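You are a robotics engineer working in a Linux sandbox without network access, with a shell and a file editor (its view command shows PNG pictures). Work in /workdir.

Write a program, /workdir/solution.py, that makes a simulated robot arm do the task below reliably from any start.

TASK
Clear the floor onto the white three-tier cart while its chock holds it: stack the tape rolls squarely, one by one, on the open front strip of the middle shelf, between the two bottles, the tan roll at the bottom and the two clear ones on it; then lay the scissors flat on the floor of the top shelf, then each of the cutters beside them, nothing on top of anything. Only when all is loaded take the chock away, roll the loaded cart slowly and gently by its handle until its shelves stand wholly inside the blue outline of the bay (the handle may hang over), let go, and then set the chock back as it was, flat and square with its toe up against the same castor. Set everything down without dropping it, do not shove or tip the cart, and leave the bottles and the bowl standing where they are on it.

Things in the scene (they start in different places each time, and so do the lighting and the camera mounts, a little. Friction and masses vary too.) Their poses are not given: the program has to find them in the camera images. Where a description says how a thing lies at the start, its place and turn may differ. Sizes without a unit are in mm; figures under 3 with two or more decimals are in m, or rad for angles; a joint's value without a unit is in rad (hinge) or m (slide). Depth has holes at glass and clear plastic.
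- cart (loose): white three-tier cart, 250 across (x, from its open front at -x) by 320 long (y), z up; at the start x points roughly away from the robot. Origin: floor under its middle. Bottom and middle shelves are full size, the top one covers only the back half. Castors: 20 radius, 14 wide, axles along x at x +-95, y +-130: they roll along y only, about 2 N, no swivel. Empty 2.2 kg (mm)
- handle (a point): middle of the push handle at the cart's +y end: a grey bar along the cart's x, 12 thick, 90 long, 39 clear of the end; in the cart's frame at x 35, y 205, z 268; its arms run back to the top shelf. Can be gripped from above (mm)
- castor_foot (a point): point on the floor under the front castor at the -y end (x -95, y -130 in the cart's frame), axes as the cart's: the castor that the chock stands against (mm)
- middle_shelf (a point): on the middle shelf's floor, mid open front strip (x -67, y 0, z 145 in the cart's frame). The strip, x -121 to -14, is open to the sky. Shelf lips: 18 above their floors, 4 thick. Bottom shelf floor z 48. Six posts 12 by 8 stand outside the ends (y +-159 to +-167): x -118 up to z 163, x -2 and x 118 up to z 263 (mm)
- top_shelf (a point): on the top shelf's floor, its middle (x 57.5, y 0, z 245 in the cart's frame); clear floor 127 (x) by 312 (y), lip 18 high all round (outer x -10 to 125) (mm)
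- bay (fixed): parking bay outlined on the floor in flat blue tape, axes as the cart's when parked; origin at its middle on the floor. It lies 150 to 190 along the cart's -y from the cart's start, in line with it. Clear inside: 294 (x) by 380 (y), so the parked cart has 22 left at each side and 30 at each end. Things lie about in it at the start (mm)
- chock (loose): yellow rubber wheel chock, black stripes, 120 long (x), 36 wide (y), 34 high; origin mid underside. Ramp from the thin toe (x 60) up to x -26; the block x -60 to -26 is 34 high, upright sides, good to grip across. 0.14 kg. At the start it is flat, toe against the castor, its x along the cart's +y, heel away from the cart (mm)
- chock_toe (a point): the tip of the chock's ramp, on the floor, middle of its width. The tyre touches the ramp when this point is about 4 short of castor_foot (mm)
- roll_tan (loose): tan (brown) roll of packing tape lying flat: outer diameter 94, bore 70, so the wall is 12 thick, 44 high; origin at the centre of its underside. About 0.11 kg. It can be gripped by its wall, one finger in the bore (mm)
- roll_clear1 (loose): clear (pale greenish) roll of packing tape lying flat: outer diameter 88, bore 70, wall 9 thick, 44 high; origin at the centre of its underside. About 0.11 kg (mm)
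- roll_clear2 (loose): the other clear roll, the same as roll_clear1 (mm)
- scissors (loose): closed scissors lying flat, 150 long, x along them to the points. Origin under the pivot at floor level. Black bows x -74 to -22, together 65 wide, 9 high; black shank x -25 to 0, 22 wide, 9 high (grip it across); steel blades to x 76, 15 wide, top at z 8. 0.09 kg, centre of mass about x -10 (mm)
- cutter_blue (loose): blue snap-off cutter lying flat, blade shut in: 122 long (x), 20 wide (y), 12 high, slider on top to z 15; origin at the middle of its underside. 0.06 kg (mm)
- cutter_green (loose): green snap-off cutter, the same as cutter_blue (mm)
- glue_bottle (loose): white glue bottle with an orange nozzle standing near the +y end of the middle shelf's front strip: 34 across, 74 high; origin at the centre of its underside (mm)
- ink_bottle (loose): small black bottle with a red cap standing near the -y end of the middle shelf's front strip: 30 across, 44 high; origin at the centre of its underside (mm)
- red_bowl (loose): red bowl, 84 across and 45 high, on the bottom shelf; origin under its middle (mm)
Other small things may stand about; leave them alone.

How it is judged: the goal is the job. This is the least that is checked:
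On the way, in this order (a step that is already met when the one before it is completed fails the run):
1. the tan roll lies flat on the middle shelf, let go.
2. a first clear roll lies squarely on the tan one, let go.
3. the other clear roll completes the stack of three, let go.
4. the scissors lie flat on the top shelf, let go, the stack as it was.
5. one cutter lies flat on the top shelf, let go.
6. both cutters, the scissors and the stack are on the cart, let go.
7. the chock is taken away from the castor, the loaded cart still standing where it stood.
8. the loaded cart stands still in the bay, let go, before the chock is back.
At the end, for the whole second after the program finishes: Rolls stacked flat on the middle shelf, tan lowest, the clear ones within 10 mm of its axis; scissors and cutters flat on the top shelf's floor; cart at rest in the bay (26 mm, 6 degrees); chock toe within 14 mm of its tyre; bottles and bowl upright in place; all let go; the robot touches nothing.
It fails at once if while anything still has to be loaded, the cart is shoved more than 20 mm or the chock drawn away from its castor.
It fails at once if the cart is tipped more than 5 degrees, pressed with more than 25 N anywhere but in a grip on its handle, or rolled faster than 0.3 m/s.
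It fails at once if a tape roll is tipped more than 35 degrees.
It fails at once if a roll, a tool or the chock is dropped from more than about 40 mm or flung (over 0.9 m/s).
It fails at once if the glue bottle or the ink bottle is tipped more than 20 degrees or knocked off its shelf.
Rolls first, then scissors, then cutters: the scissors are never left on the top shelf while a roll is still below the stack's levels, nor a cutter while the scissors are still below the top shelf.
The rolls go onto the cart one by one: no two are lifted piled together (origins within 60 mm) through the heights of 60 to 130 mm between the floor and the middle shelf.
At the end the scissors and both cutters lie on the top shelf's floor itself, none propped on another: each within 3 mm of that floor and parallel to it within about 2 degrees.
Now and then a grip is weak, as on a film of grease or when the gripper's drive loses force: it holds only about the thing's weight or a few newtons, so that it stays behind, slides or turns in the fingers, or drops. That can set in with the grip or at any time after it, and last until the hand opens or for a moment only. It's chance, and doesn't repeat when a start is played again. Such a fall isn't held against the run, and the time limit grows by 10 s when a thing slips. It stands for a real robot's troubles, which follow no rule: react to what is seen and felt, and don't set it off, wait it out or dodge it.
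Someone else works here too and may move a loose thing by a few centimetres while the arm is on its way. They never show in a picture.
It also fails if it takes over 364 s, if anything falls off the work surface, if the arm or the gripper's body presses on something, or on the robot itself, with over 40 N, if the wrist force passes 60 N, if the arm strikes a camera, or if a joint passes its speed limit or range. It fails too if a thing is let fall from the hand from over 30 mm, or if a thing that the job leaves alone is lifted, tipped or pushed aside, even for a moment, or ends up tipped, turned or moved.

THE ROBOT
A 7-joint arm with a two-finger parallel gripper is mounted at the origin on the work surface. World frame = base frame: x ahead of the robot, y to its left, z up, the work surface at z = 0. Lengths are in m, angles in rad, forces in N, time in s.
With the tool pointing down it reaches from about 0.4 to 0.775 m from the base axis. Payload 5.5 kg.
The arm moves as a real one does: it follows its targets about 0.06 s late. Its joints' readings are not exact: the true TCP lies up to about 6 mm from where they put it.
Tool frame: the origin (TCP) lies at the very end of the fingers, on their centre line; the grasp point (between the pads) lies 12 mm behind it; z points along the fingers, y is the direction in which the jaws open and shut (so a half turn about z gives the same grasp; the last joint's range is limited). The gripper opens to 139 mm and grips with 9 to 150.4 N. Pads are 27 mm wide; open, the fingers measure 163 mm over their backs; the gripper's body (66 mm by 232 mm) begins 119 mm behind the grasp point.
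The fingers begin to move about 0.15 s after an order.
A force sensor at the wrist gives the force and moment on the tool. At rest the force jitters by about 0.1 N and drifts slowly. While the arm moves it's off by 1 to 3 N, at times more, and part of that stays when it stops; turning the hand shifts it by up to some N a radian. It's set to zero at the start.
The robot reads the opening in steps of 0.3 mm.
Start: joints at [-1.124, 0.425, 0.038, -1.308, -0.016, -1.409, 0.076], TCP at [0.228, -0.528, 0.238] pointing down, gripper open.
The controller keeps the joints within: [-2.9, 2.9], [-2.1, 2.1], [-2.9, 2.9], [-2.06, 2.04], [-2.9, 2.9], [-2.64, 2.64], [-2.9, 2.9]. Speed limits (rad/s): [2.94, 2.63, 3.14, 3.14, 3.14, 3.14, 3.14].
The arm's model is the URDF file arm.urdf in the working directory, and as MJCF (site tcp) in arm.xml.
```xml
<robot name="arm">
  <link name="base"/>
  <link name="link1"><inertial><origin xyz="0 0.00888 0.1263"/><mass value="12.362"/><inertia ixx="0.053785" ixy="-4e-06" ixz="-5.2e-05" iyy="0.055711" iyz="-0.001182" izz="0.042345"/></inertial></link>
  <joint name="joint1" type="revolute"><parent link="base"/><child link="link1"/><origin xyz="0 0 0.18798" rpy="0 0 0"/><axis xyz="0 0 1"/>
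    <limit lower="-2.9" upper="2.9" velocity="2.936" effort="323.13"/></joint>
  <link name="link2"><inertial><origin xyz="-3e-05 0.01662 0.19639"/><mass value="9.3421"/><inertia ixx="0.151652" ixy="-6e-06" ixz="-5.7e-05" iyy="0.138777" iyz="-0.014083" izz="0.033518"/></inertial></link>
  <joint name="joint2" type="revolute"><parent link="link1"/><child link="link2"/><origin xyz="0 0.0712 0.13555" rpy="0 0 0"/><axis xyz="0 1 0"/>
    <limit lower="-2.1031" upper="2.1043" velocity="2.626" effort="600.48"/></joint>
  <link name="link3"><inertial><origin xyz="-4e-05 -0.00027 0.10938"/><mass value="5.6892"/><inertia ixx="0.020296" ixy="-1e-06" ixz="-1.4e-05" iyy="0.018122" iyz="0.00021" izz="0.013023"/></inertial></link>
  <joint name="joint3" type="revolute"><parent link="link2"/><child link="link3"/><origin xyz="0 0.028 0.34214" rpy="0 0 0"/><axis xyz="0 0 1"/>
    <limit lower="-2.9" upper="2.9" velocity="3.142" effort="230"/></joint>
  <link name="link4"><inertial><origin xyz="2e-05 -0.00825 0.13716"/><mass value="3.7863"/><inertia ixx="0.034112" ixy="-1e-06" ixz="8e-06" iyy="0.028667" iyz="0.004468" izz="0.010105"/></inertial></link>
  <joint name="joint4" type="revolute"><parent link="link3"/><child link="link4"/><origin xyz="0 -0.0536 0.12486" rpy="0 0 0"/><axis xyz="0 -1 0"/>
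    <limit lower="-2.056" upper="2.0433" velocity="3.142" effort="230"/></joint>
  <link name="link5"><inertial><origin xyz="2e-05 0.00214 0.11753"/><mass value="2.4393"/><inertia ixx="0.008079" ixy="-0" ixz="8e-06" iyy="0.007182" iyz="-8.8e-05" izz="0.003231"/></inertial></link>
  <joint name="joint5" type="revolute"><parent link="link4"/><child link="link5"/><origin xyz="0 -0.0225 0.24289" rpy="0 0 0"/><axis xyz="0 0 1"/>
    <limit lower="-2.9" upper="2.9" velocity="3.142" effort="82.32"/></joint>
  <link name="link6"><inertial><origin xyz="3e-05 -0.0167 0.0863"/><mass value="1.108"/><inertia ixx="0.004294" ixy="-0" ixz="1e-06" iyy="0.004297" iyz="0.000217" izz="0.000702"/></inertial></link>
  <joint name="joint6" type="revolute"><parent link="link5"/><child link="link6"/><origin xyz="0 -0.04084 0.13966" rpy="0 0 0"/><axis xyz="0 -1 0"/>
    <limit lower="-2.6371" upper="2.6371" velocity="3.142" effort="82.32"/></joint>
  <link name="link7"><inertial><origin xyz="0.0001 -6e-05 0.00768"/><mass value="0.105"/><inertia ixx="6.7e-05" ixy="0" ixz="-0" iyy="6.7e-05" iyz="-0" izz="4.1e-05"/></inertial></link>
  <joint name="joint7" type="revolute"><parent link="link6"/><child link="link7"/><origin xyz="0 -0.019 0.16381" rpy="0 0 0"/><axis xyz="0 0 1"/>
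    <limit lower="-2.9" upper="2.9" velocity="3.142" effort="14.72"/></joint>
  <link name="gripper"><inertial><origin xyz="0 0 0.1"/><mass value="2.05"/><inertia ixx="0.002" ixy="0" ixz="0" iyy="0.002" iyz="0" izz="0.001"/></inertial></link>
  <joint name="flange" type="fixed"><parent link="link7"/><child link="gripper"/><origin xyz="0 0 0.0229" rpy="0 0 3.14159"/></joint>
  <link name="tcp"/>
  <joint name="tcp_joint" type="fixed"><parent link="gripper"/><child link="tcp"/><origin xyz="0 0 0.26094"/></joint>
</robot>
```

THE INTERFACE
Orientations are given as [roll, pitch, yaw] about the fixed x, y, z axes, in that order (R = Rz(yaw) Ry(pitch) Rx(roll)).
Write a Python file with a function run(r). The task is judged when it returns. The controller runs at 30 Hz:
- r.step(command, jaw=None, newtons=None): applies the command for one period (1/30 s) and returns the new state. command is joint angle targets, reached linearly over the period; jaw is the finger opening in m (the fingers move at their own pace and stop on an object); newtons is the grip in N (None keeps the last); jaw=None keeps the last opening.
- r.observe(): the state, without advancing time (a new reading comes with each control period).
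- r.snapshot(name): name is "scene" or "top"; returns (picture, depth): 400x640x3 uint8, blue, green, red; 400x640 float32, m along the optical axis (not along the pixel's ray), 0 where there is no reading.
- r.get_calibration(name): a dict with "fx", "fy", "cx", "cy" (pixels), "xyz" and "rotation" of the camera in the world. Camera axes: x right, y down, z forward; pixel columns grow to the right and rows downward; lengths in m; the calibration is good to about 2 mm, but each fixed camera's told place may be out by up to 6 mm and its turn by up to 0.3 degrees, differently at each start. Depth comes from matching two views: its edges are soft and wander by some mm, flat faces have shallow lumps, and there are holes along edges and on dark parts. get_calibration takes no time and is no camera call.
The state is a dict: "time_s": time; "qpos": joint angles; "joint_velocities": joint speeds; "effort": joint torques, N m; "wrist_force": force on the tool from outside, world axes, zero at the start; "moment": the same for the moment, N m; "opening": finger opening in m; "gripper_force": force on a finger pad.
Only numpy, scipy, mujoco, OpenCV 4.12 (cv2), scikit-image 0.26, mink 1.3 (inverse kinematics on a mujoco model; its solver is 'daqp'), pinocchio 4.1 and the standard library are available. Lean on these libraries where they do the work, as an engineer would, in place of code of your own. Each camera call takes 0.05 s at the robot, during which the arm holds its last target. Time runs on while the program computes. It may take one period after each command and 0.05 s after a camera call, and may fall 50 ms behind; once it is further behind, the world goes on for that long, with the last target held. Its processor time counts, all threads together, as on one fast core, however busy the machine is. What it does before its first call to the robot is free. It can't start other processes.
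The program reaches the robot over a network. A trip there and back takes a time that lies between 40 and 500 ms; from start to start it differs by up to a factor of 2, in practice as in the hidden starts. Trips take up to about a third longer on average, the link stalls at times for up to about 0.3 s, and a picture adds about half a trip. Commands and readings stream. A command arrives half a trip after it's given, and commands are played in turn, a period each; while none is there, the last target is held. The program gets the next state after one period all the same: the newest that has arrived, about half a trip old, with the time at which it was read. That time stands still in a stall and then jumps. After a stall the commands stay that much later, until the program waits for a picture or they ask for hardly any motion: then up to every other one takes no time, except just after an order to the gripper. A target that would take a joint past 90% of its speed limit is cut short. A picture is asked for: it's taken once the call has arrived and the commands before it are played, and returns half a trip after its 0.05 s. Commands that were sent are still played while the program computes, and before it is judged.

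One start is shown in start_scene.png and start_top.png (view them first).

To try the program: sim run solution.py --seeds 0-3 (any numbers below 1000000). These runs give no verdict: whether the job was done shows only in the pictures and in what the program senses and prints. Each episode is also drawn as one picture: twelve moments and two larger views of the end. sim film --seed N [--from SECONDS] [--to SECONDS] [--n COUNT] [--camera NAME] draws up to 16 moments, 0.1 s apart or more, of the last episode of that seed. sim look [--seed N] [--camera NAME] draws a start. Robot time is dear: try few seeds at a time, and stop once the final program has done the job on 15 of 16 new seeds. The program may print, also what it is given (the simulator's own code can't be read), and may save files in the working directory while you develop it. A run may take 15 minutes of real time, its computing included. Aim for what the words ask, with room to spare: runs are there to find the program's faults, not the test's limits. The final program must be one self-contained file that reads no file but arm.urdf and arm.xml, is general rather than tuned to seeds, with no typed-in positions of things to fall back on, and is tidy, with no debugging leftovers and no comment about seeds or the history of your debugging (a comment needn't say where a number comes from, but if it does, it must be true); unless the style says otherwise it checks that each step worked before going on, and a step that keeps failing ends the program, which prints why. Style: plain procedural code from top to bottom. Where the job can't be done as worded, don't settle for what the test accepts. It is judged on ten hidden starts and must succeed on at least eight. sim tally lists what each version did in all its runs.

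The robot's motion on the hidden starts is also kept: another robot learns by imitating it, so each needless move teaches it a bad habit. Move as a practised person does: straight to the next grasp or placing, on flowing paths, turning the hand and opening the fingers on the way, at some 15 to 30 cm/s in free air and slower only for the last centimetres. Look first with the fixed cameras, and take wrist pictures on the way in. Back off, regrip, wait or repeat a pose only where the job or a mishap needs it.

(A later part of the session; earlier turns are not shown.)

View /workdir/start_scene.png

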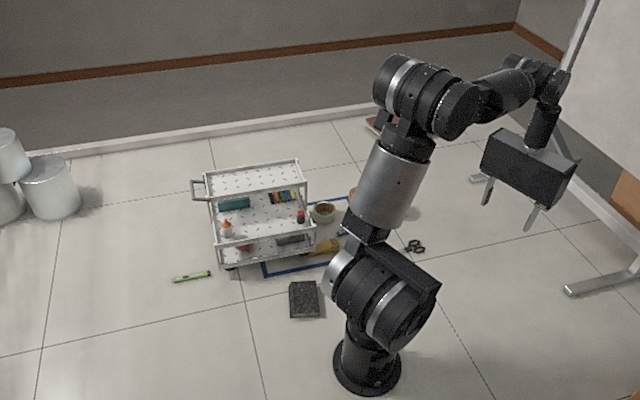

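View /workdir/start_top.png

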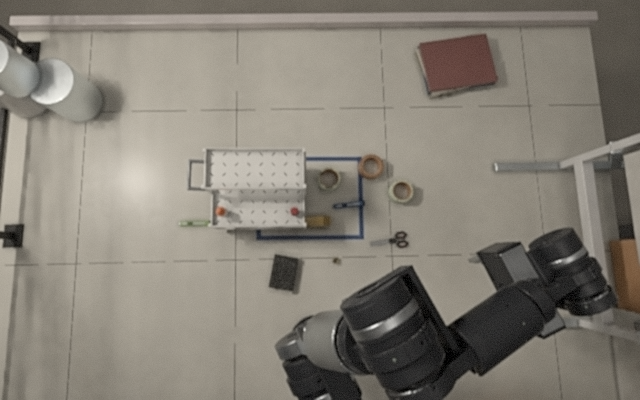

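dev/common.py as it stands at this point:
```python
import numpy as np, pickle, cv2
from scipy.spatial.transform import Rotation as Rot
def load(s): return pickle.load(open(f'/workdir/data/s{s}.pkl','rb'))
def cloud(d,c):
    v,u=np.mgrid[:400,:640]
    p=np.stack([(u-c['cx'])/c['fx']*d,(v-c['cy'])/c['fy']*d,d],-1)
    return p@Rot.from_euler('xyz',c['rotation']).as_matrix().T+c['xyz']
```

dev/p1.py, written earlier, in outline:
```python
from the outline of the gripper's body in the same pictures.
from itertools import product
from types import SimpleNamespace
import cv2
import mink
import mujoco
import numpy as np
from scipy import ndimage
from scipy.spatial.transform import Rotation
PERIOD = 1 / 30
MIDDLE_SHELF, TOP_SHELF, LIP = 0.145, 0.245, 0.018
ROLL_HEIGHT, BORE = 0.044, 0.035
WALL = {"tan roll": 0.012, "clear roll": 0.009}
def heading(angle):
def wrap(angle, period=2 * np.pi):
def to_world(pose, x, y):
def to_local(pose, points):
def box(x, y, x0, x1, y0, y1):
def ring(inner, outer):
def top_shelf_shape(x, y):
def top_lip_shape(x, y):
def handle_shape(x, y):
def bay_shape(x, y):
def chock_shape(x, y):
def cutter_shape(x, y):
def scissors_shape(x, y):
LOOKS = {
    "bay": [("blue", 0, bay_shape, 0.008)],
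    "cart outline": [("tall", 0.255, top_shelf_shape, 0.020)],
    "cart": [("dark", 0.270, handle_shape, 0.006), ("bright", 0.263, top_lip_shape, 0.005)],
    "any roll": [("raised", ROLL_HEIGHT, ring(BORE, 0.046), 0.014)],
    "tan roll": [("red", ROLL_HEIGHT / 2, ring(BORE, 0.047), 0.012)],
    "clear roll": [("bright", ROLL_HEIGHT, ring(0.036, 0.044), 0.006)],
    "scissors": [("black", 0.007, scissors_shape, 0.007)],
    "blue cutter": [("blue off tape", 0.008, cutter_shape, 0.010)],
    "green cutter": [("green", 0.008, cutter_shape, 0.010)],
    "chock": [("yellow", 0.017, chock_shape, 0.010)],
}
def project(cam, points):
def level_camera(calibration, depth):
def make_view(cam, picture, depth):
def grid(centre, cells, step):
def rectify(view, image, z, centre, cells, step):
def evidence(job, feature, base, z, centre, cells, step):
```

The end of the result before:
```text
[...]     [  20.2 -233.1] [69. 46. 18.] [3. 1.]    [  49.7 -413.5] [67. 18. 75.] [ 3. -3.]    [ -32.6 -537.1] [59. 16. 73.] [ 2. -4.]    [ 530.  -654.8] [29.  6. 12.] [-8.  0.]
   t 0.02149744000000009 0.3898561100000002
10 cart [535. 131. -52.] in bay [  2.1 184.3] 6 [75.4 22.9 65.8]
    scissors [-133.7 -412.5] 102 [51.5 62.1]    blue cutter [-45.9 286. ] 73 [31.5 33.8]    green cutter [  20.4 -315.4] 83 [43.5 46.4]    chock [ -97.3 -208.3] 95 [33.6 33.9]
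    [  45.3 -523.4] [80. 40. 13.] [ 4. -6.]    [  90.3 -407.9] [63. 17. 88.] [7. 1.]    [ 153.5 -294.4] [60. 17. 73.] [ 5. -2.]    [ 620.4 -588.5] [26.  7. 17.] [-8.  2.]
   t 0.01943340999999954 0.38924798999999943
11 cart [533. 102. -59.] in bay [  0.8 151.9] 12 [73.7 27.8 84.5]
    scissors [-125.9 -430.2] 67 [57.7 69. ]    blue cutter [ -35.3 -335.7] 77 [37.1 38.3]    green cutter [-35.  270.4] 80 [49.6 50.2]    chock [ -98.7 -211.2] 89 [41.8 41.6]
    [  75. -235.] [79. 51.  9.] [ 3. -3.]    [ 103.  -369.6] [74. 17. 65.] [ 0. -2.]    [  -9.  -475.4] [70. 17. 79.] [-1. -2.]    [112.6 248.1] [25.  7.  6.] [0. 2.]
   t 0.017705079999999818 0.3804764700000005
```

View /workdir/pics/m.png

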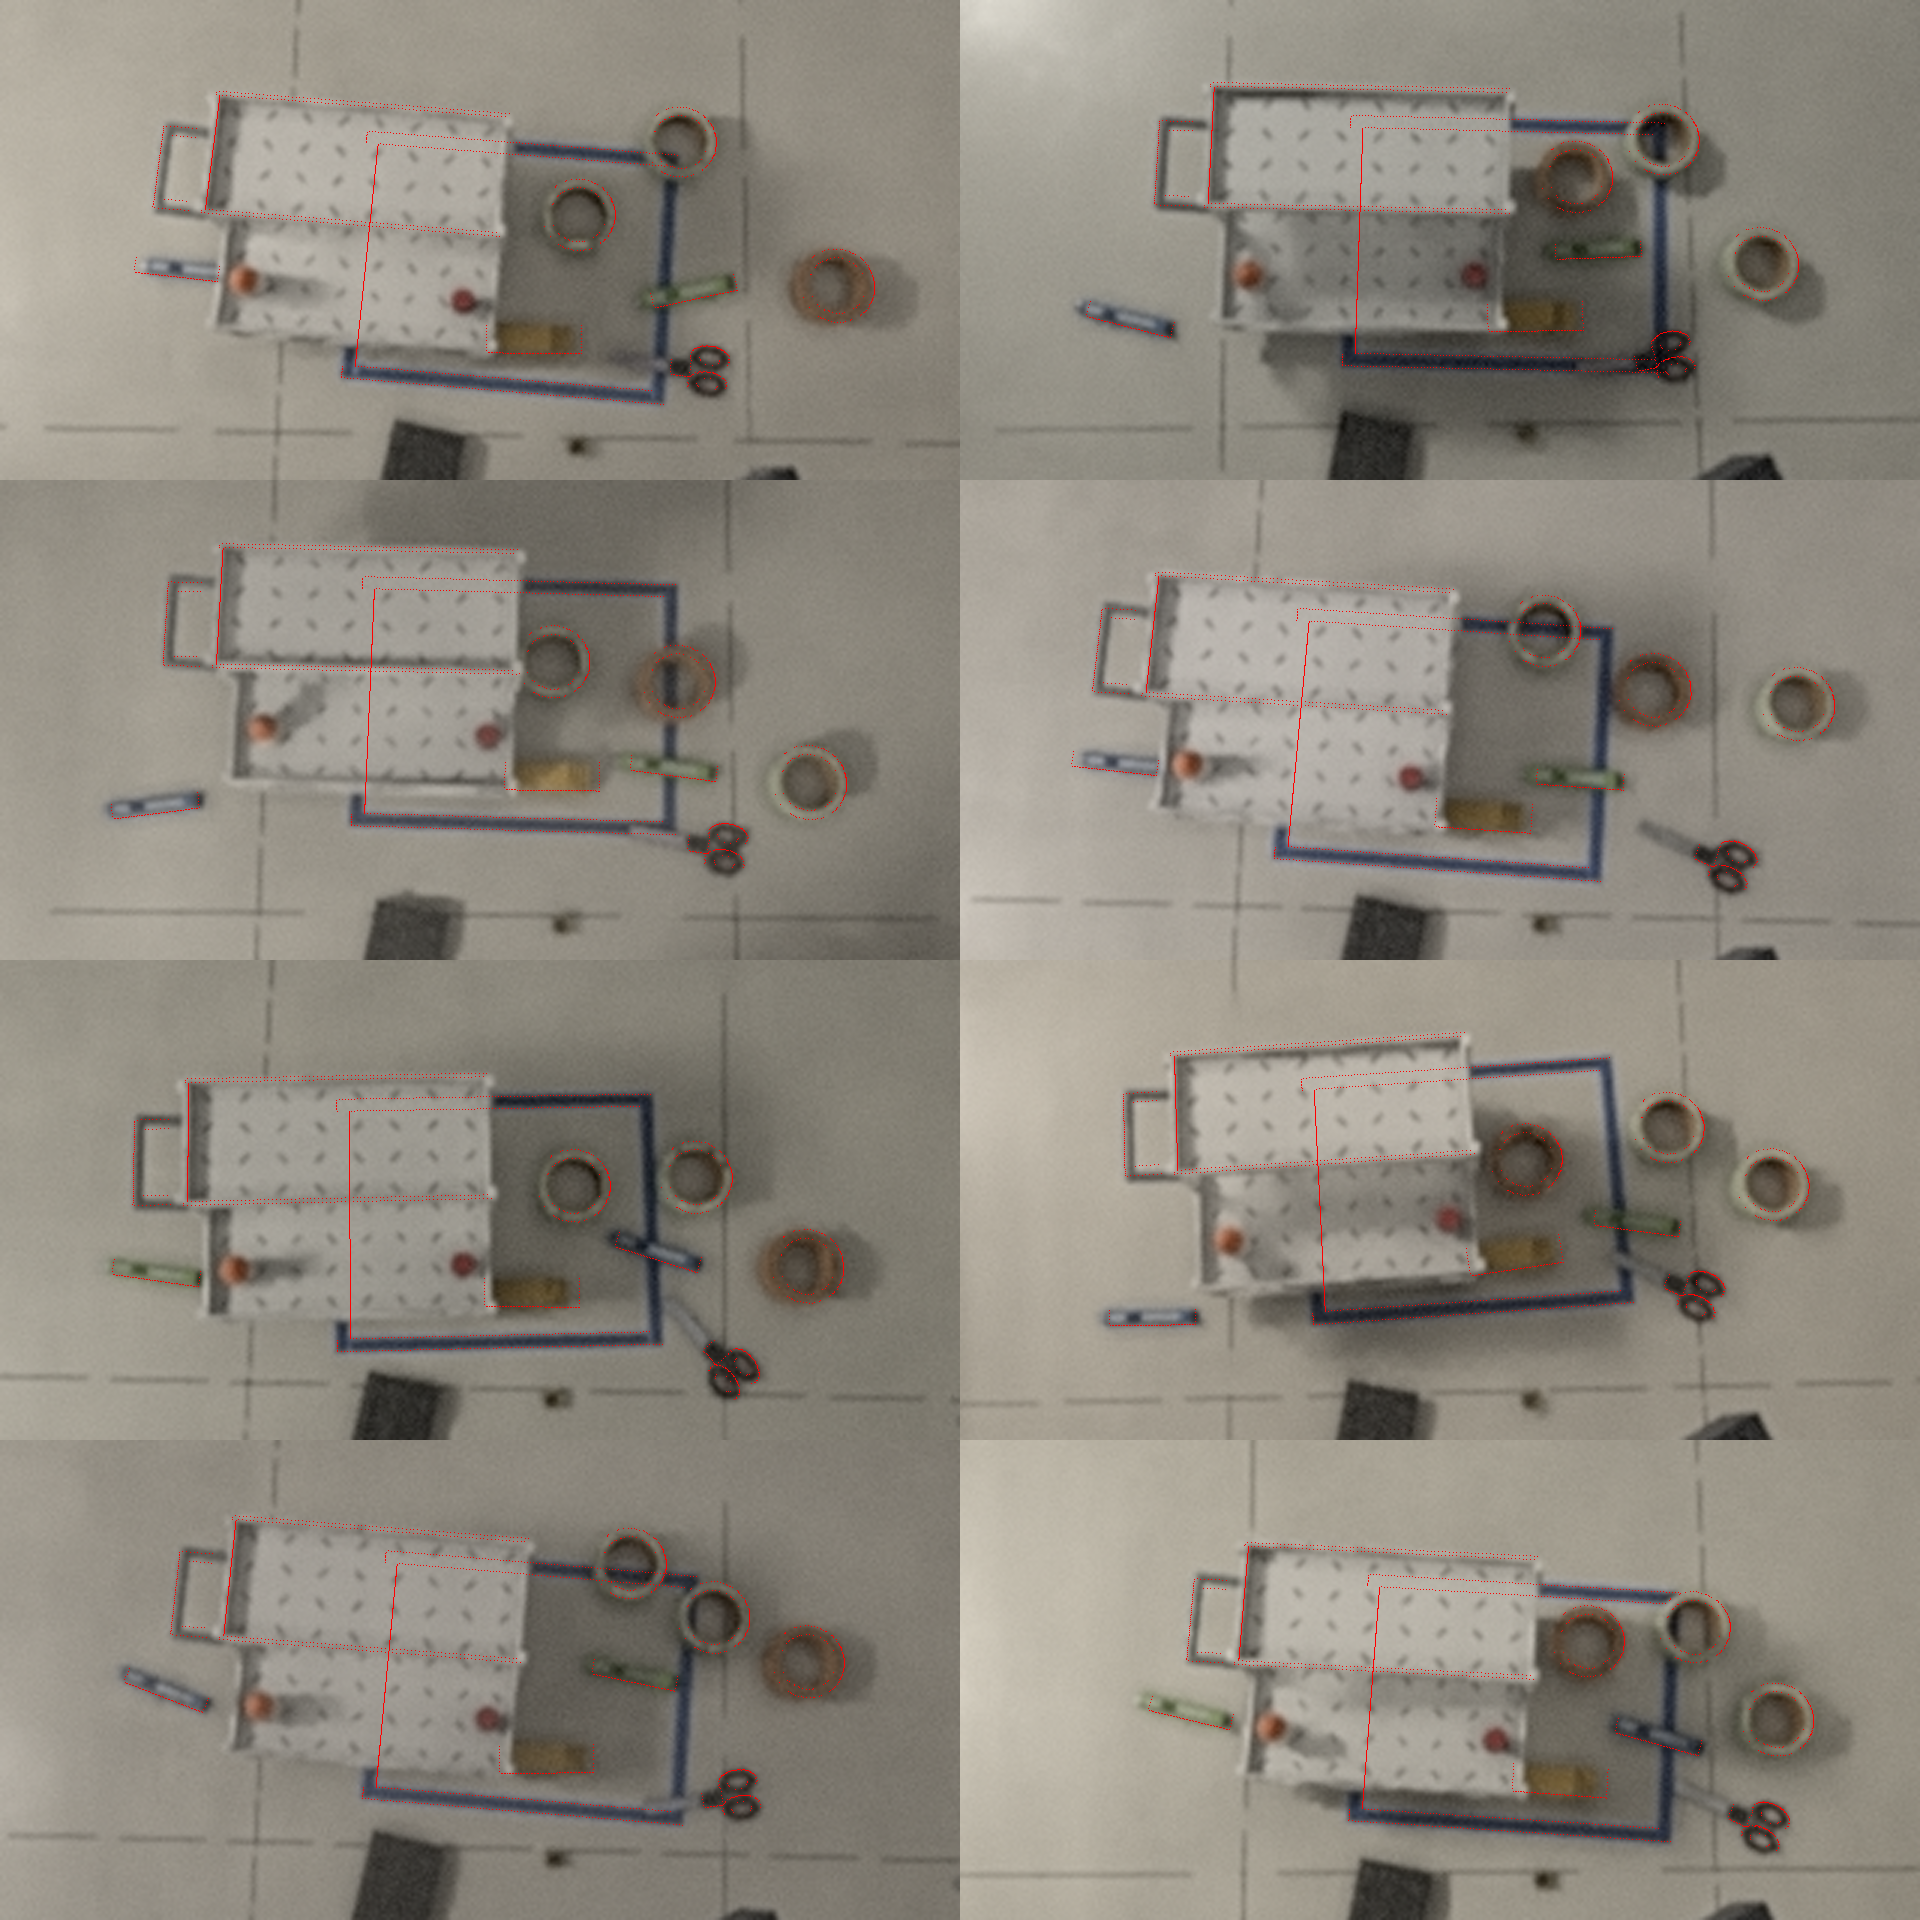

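```bash
cd /workdir/dev; cat > v6.py <<'E'
from common import *
from p1 import *
np.set_printoptions(precision=2,suppress=True,linewidth=200)
m=mujoco.MjModel.from_xml_path('../arm.xml'); cfg=mink.Configuration(m)
E=pickle.load(open('../data/ex.pkl','rb')); cam=level_camera(E['top_cal'],E['shots'][0]['top'][1])
def cyl(ax,r,a,b,c=(0,0,0)):
    t=np.linspace(0,6.28,16); return np.array([np.roll([h,r*np.cos(u),r*np.sin(u)],ax)+c for u in t for h in(a,b)])
parts=[('gripper',np.array(list(product((-.032,.032),(-.115,.115),(-.005,.118))))),('link6',cyl(2,.033,.04,.19,(0,-.019,0))),('link6',cyl(1,.042,-.03,.095)),('link5',cyl(2,.046,-.1,.06)),('link5',cyl(2,.025,.0,.12)),('link4',cyl(1,.068,-.04,.135)),('link4',cyl(2,.04,0,.15,(0,-.02,0)))]
def mask(q):
    cfg.update(q); M=np.zeros((400,640),np.uint8)
    for b,P in parts:
        T=cfg.get_transform_frame_to_world(b,'body').as_matrix(); cv2.fillConvexPoly(M,cv2.convexHull(project(cam,P@T[:3,:3].T+T[:3,3]).astype(np.int32)),1)
    return cv2.dilate(M,np.ones((3,3)))
o=[]
for i in (3,4,8,9):
    S=E['shots'][i]; im=S['top'][0].copy(); M=mask(S['s']['qpos']); im[M!=cv2.erode(M,np.ones((3,3)))]=(0,0,255); o.append(im)
cv2.imwrite('../pics/m.png',np.vstack([np.hstack(o[:2]),np.hstack(o[2:])]))
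ft=mink.FrameTask('tcp','site',1,.5); pt=mink.PostureTask(m,[0,0,.1,0,0,0,0])
def ik(p,q3):
    cfg.update(E['shots'][4]['s']['qpos']); ft.set_target(mink.SE3.from_rotation_and_translation(mink.SO3.from_rpy_radians(np.pi,0,-1.57),np.array(p))); pt.set_target(np.array([0,0,q3,0,0,0,0]))
    for _ in range(15): cfg.integrate_inplace(mink.solve_ik(cfg,[ft,pt],1,'daqp',1e-2),1)
    return cfg.q
a=np.linspace(0,6.28,30); R=np.c_[.04*np.cos(a),.04*np.sin(a),a*0+.044]; L=np.c_[a*0,(a/6.28-.5)*.12,a*0+.01]
T=[(R,(.62,-.07),.04),(R,(.62,-.07),-.04),(R,(.62,-.2),-.04),(R,(.62,-.3),-.04),(R,(.5,-.4),-.04),(L,(.5,-.13),0),(L,(.5,-.22),0),(L*.6-[0,.03,0],(.4,-.25),0),(L*.7+[0,.025,0],(.45,-.08),0),(L+[0,.04,0],(.45,-.35),0),(L,(.48,.43),0)]
for z in(.08,.14,.2):
 for dy in (0,-.03):
  for q3 in(-.8,0,.5,.8,1.1):
    v=[]
    for P,c,dx in T:
        M=mask(ik([c[0]+dx,c[1]+dy,z],q3)); u=project(cam,P+[*c,0]).round().astype(int); v.append(1-M[u[:,1],u[:,0]].mean())
    print(z,dy,'%4.1f'%q3,np.array(v))
E
python v6.py
```

View /workdir/pics/m.png

```text
0.08 0 -0.8 [0.23 0.07 0.03 0.   0.   0.   0.   0.   0.   0.   0.8 ]
0.08 0  0.0 [0.   0.   0.   0.   0.57 0.   0.   0.   0.   0.63 0.8 ]
0.08 0  0.5 [0.   0.   0.   0.47 0.67 0.   0.17 0.   0.   1.   0.8 ]
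0.08 0  0.8 [0.   0.   0.1  0.4  0.67 0.   0.3  0.   0.   1.   0.8 ]
0.08 0  1.1 [0.17 0.   0.13 0.4  0.67 0.   0.47 0.27 0.   1.   0.4 ]
0.08 -0.03 -0.8 [0.43 0.03 0.   0.   0.   0.   0.   0.   0.   0.   0.53]
0.08 -0.03  0.0 [0.   0.   0.   0.43 1.   0.   0.23 0.03 0.   1.   0.53]
0.08 -0.03  0.5 [0.   0.   0.43 0.83 1.   0.17 0.5  0.33 0.   1.   0.53]
0.08 -0.03  0.8 [0.33 0.   0.4  0.9  1.   0.3  0.63 0.63 0.   1.   0.53]
0.08 -0.03  1.1 [0.47 0.03 0.47 0.83 1.   0.13 0.77 0.33 0.4  1.   0.23]
0.14 0 -0.8 [0.4  0.07 0.   0.   0.   0.   0.   0.   0.   0.   0.97]
0.14 0  0.0 [0.   0.   0.   0.07 0.7  0.   0.   0.   0.   0.77 0.97]
0.14 0  0.5 [0.   0.   0.   0.53 1.   0.   0.2  0.   0.   1.   0.97]
0.14 0  0.8 [0.   0.   0.33 0.67 1.   0.   0.33 0.13 0.   1.   0.97]
0.14 0  1.1 [0.2  0.   0.27 0.7  1.   0.07 0.43 0.33 0.   1.   0.97]
0.14 -0.03 -0.8 [0.47 0.07 0.   0.   0.   0.   0.   0.   0.   0.   0.7 ]
0.14 -0.03  0.0 [0.   0.   0.07 0.53 1.   0.   0.27 0.17 0.   1.   0.7 ]
0.14 -0.03  0.5 [0.   0.   0.5  1.   1.   0.17 0.57 0.47 0.1  1.   0.7 ]
0.14 -0.03  0.8 [0.33 0.03 0.73 1.   1.   0.27 0.7  0.67 0.   1.   0.7 ]
0.14 -0.03  1.1 [0.57 0.13 0.67 1.   1.   0.43 0.83 0.83 0.   1.   0.7 ]
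0.2 0 -0.8 [0.53 0.07 0.   0.   0.   0.   0.   0.   0.   0.   1.  ]
0.2 0  0.0 [0.03 0.   0.   0.27 0.93 0.   0.   0.   0.   0.93 1.  ]
0.2 0  0.5 [0.   0.   0.   0.63 1.   0.   0.27 0.   0.   1.   1.  ]
0.2 0  0.8 [0.   0.   0.37 0.83 1.   0.   0.4  0.17 0.   1.   1.  ]
0.2 0  1.1 [0.23 0.   0.57 0.93 1.   0.   0.47 0.37 0.   1.   1.  ]
0.2 -0.03 -0.8 [0.47 0.07 0.   0.   0.   0.   0.   0.   0.   0.   0.93]
0.2 -0.03  0.0 [0.   0.   0.17 0.6  1.   0.   0.33 0.37 0.   1.   0.93]
0.2 -0.03  0.5 [0.   0.   0.57 1.   1.   0.17 0.63 0.67 0.1  1.   0.93]
0.2 -0.03  0.8 [0.33 0.   0.73 1.   1.   0.3  0.77 0.77 0.3  1.   0.93]
0.2 -0.03  1.1 [0.57 0.23 1.   1.   1.   0.37 0.87 1.   0.4  1.   0.93]
```

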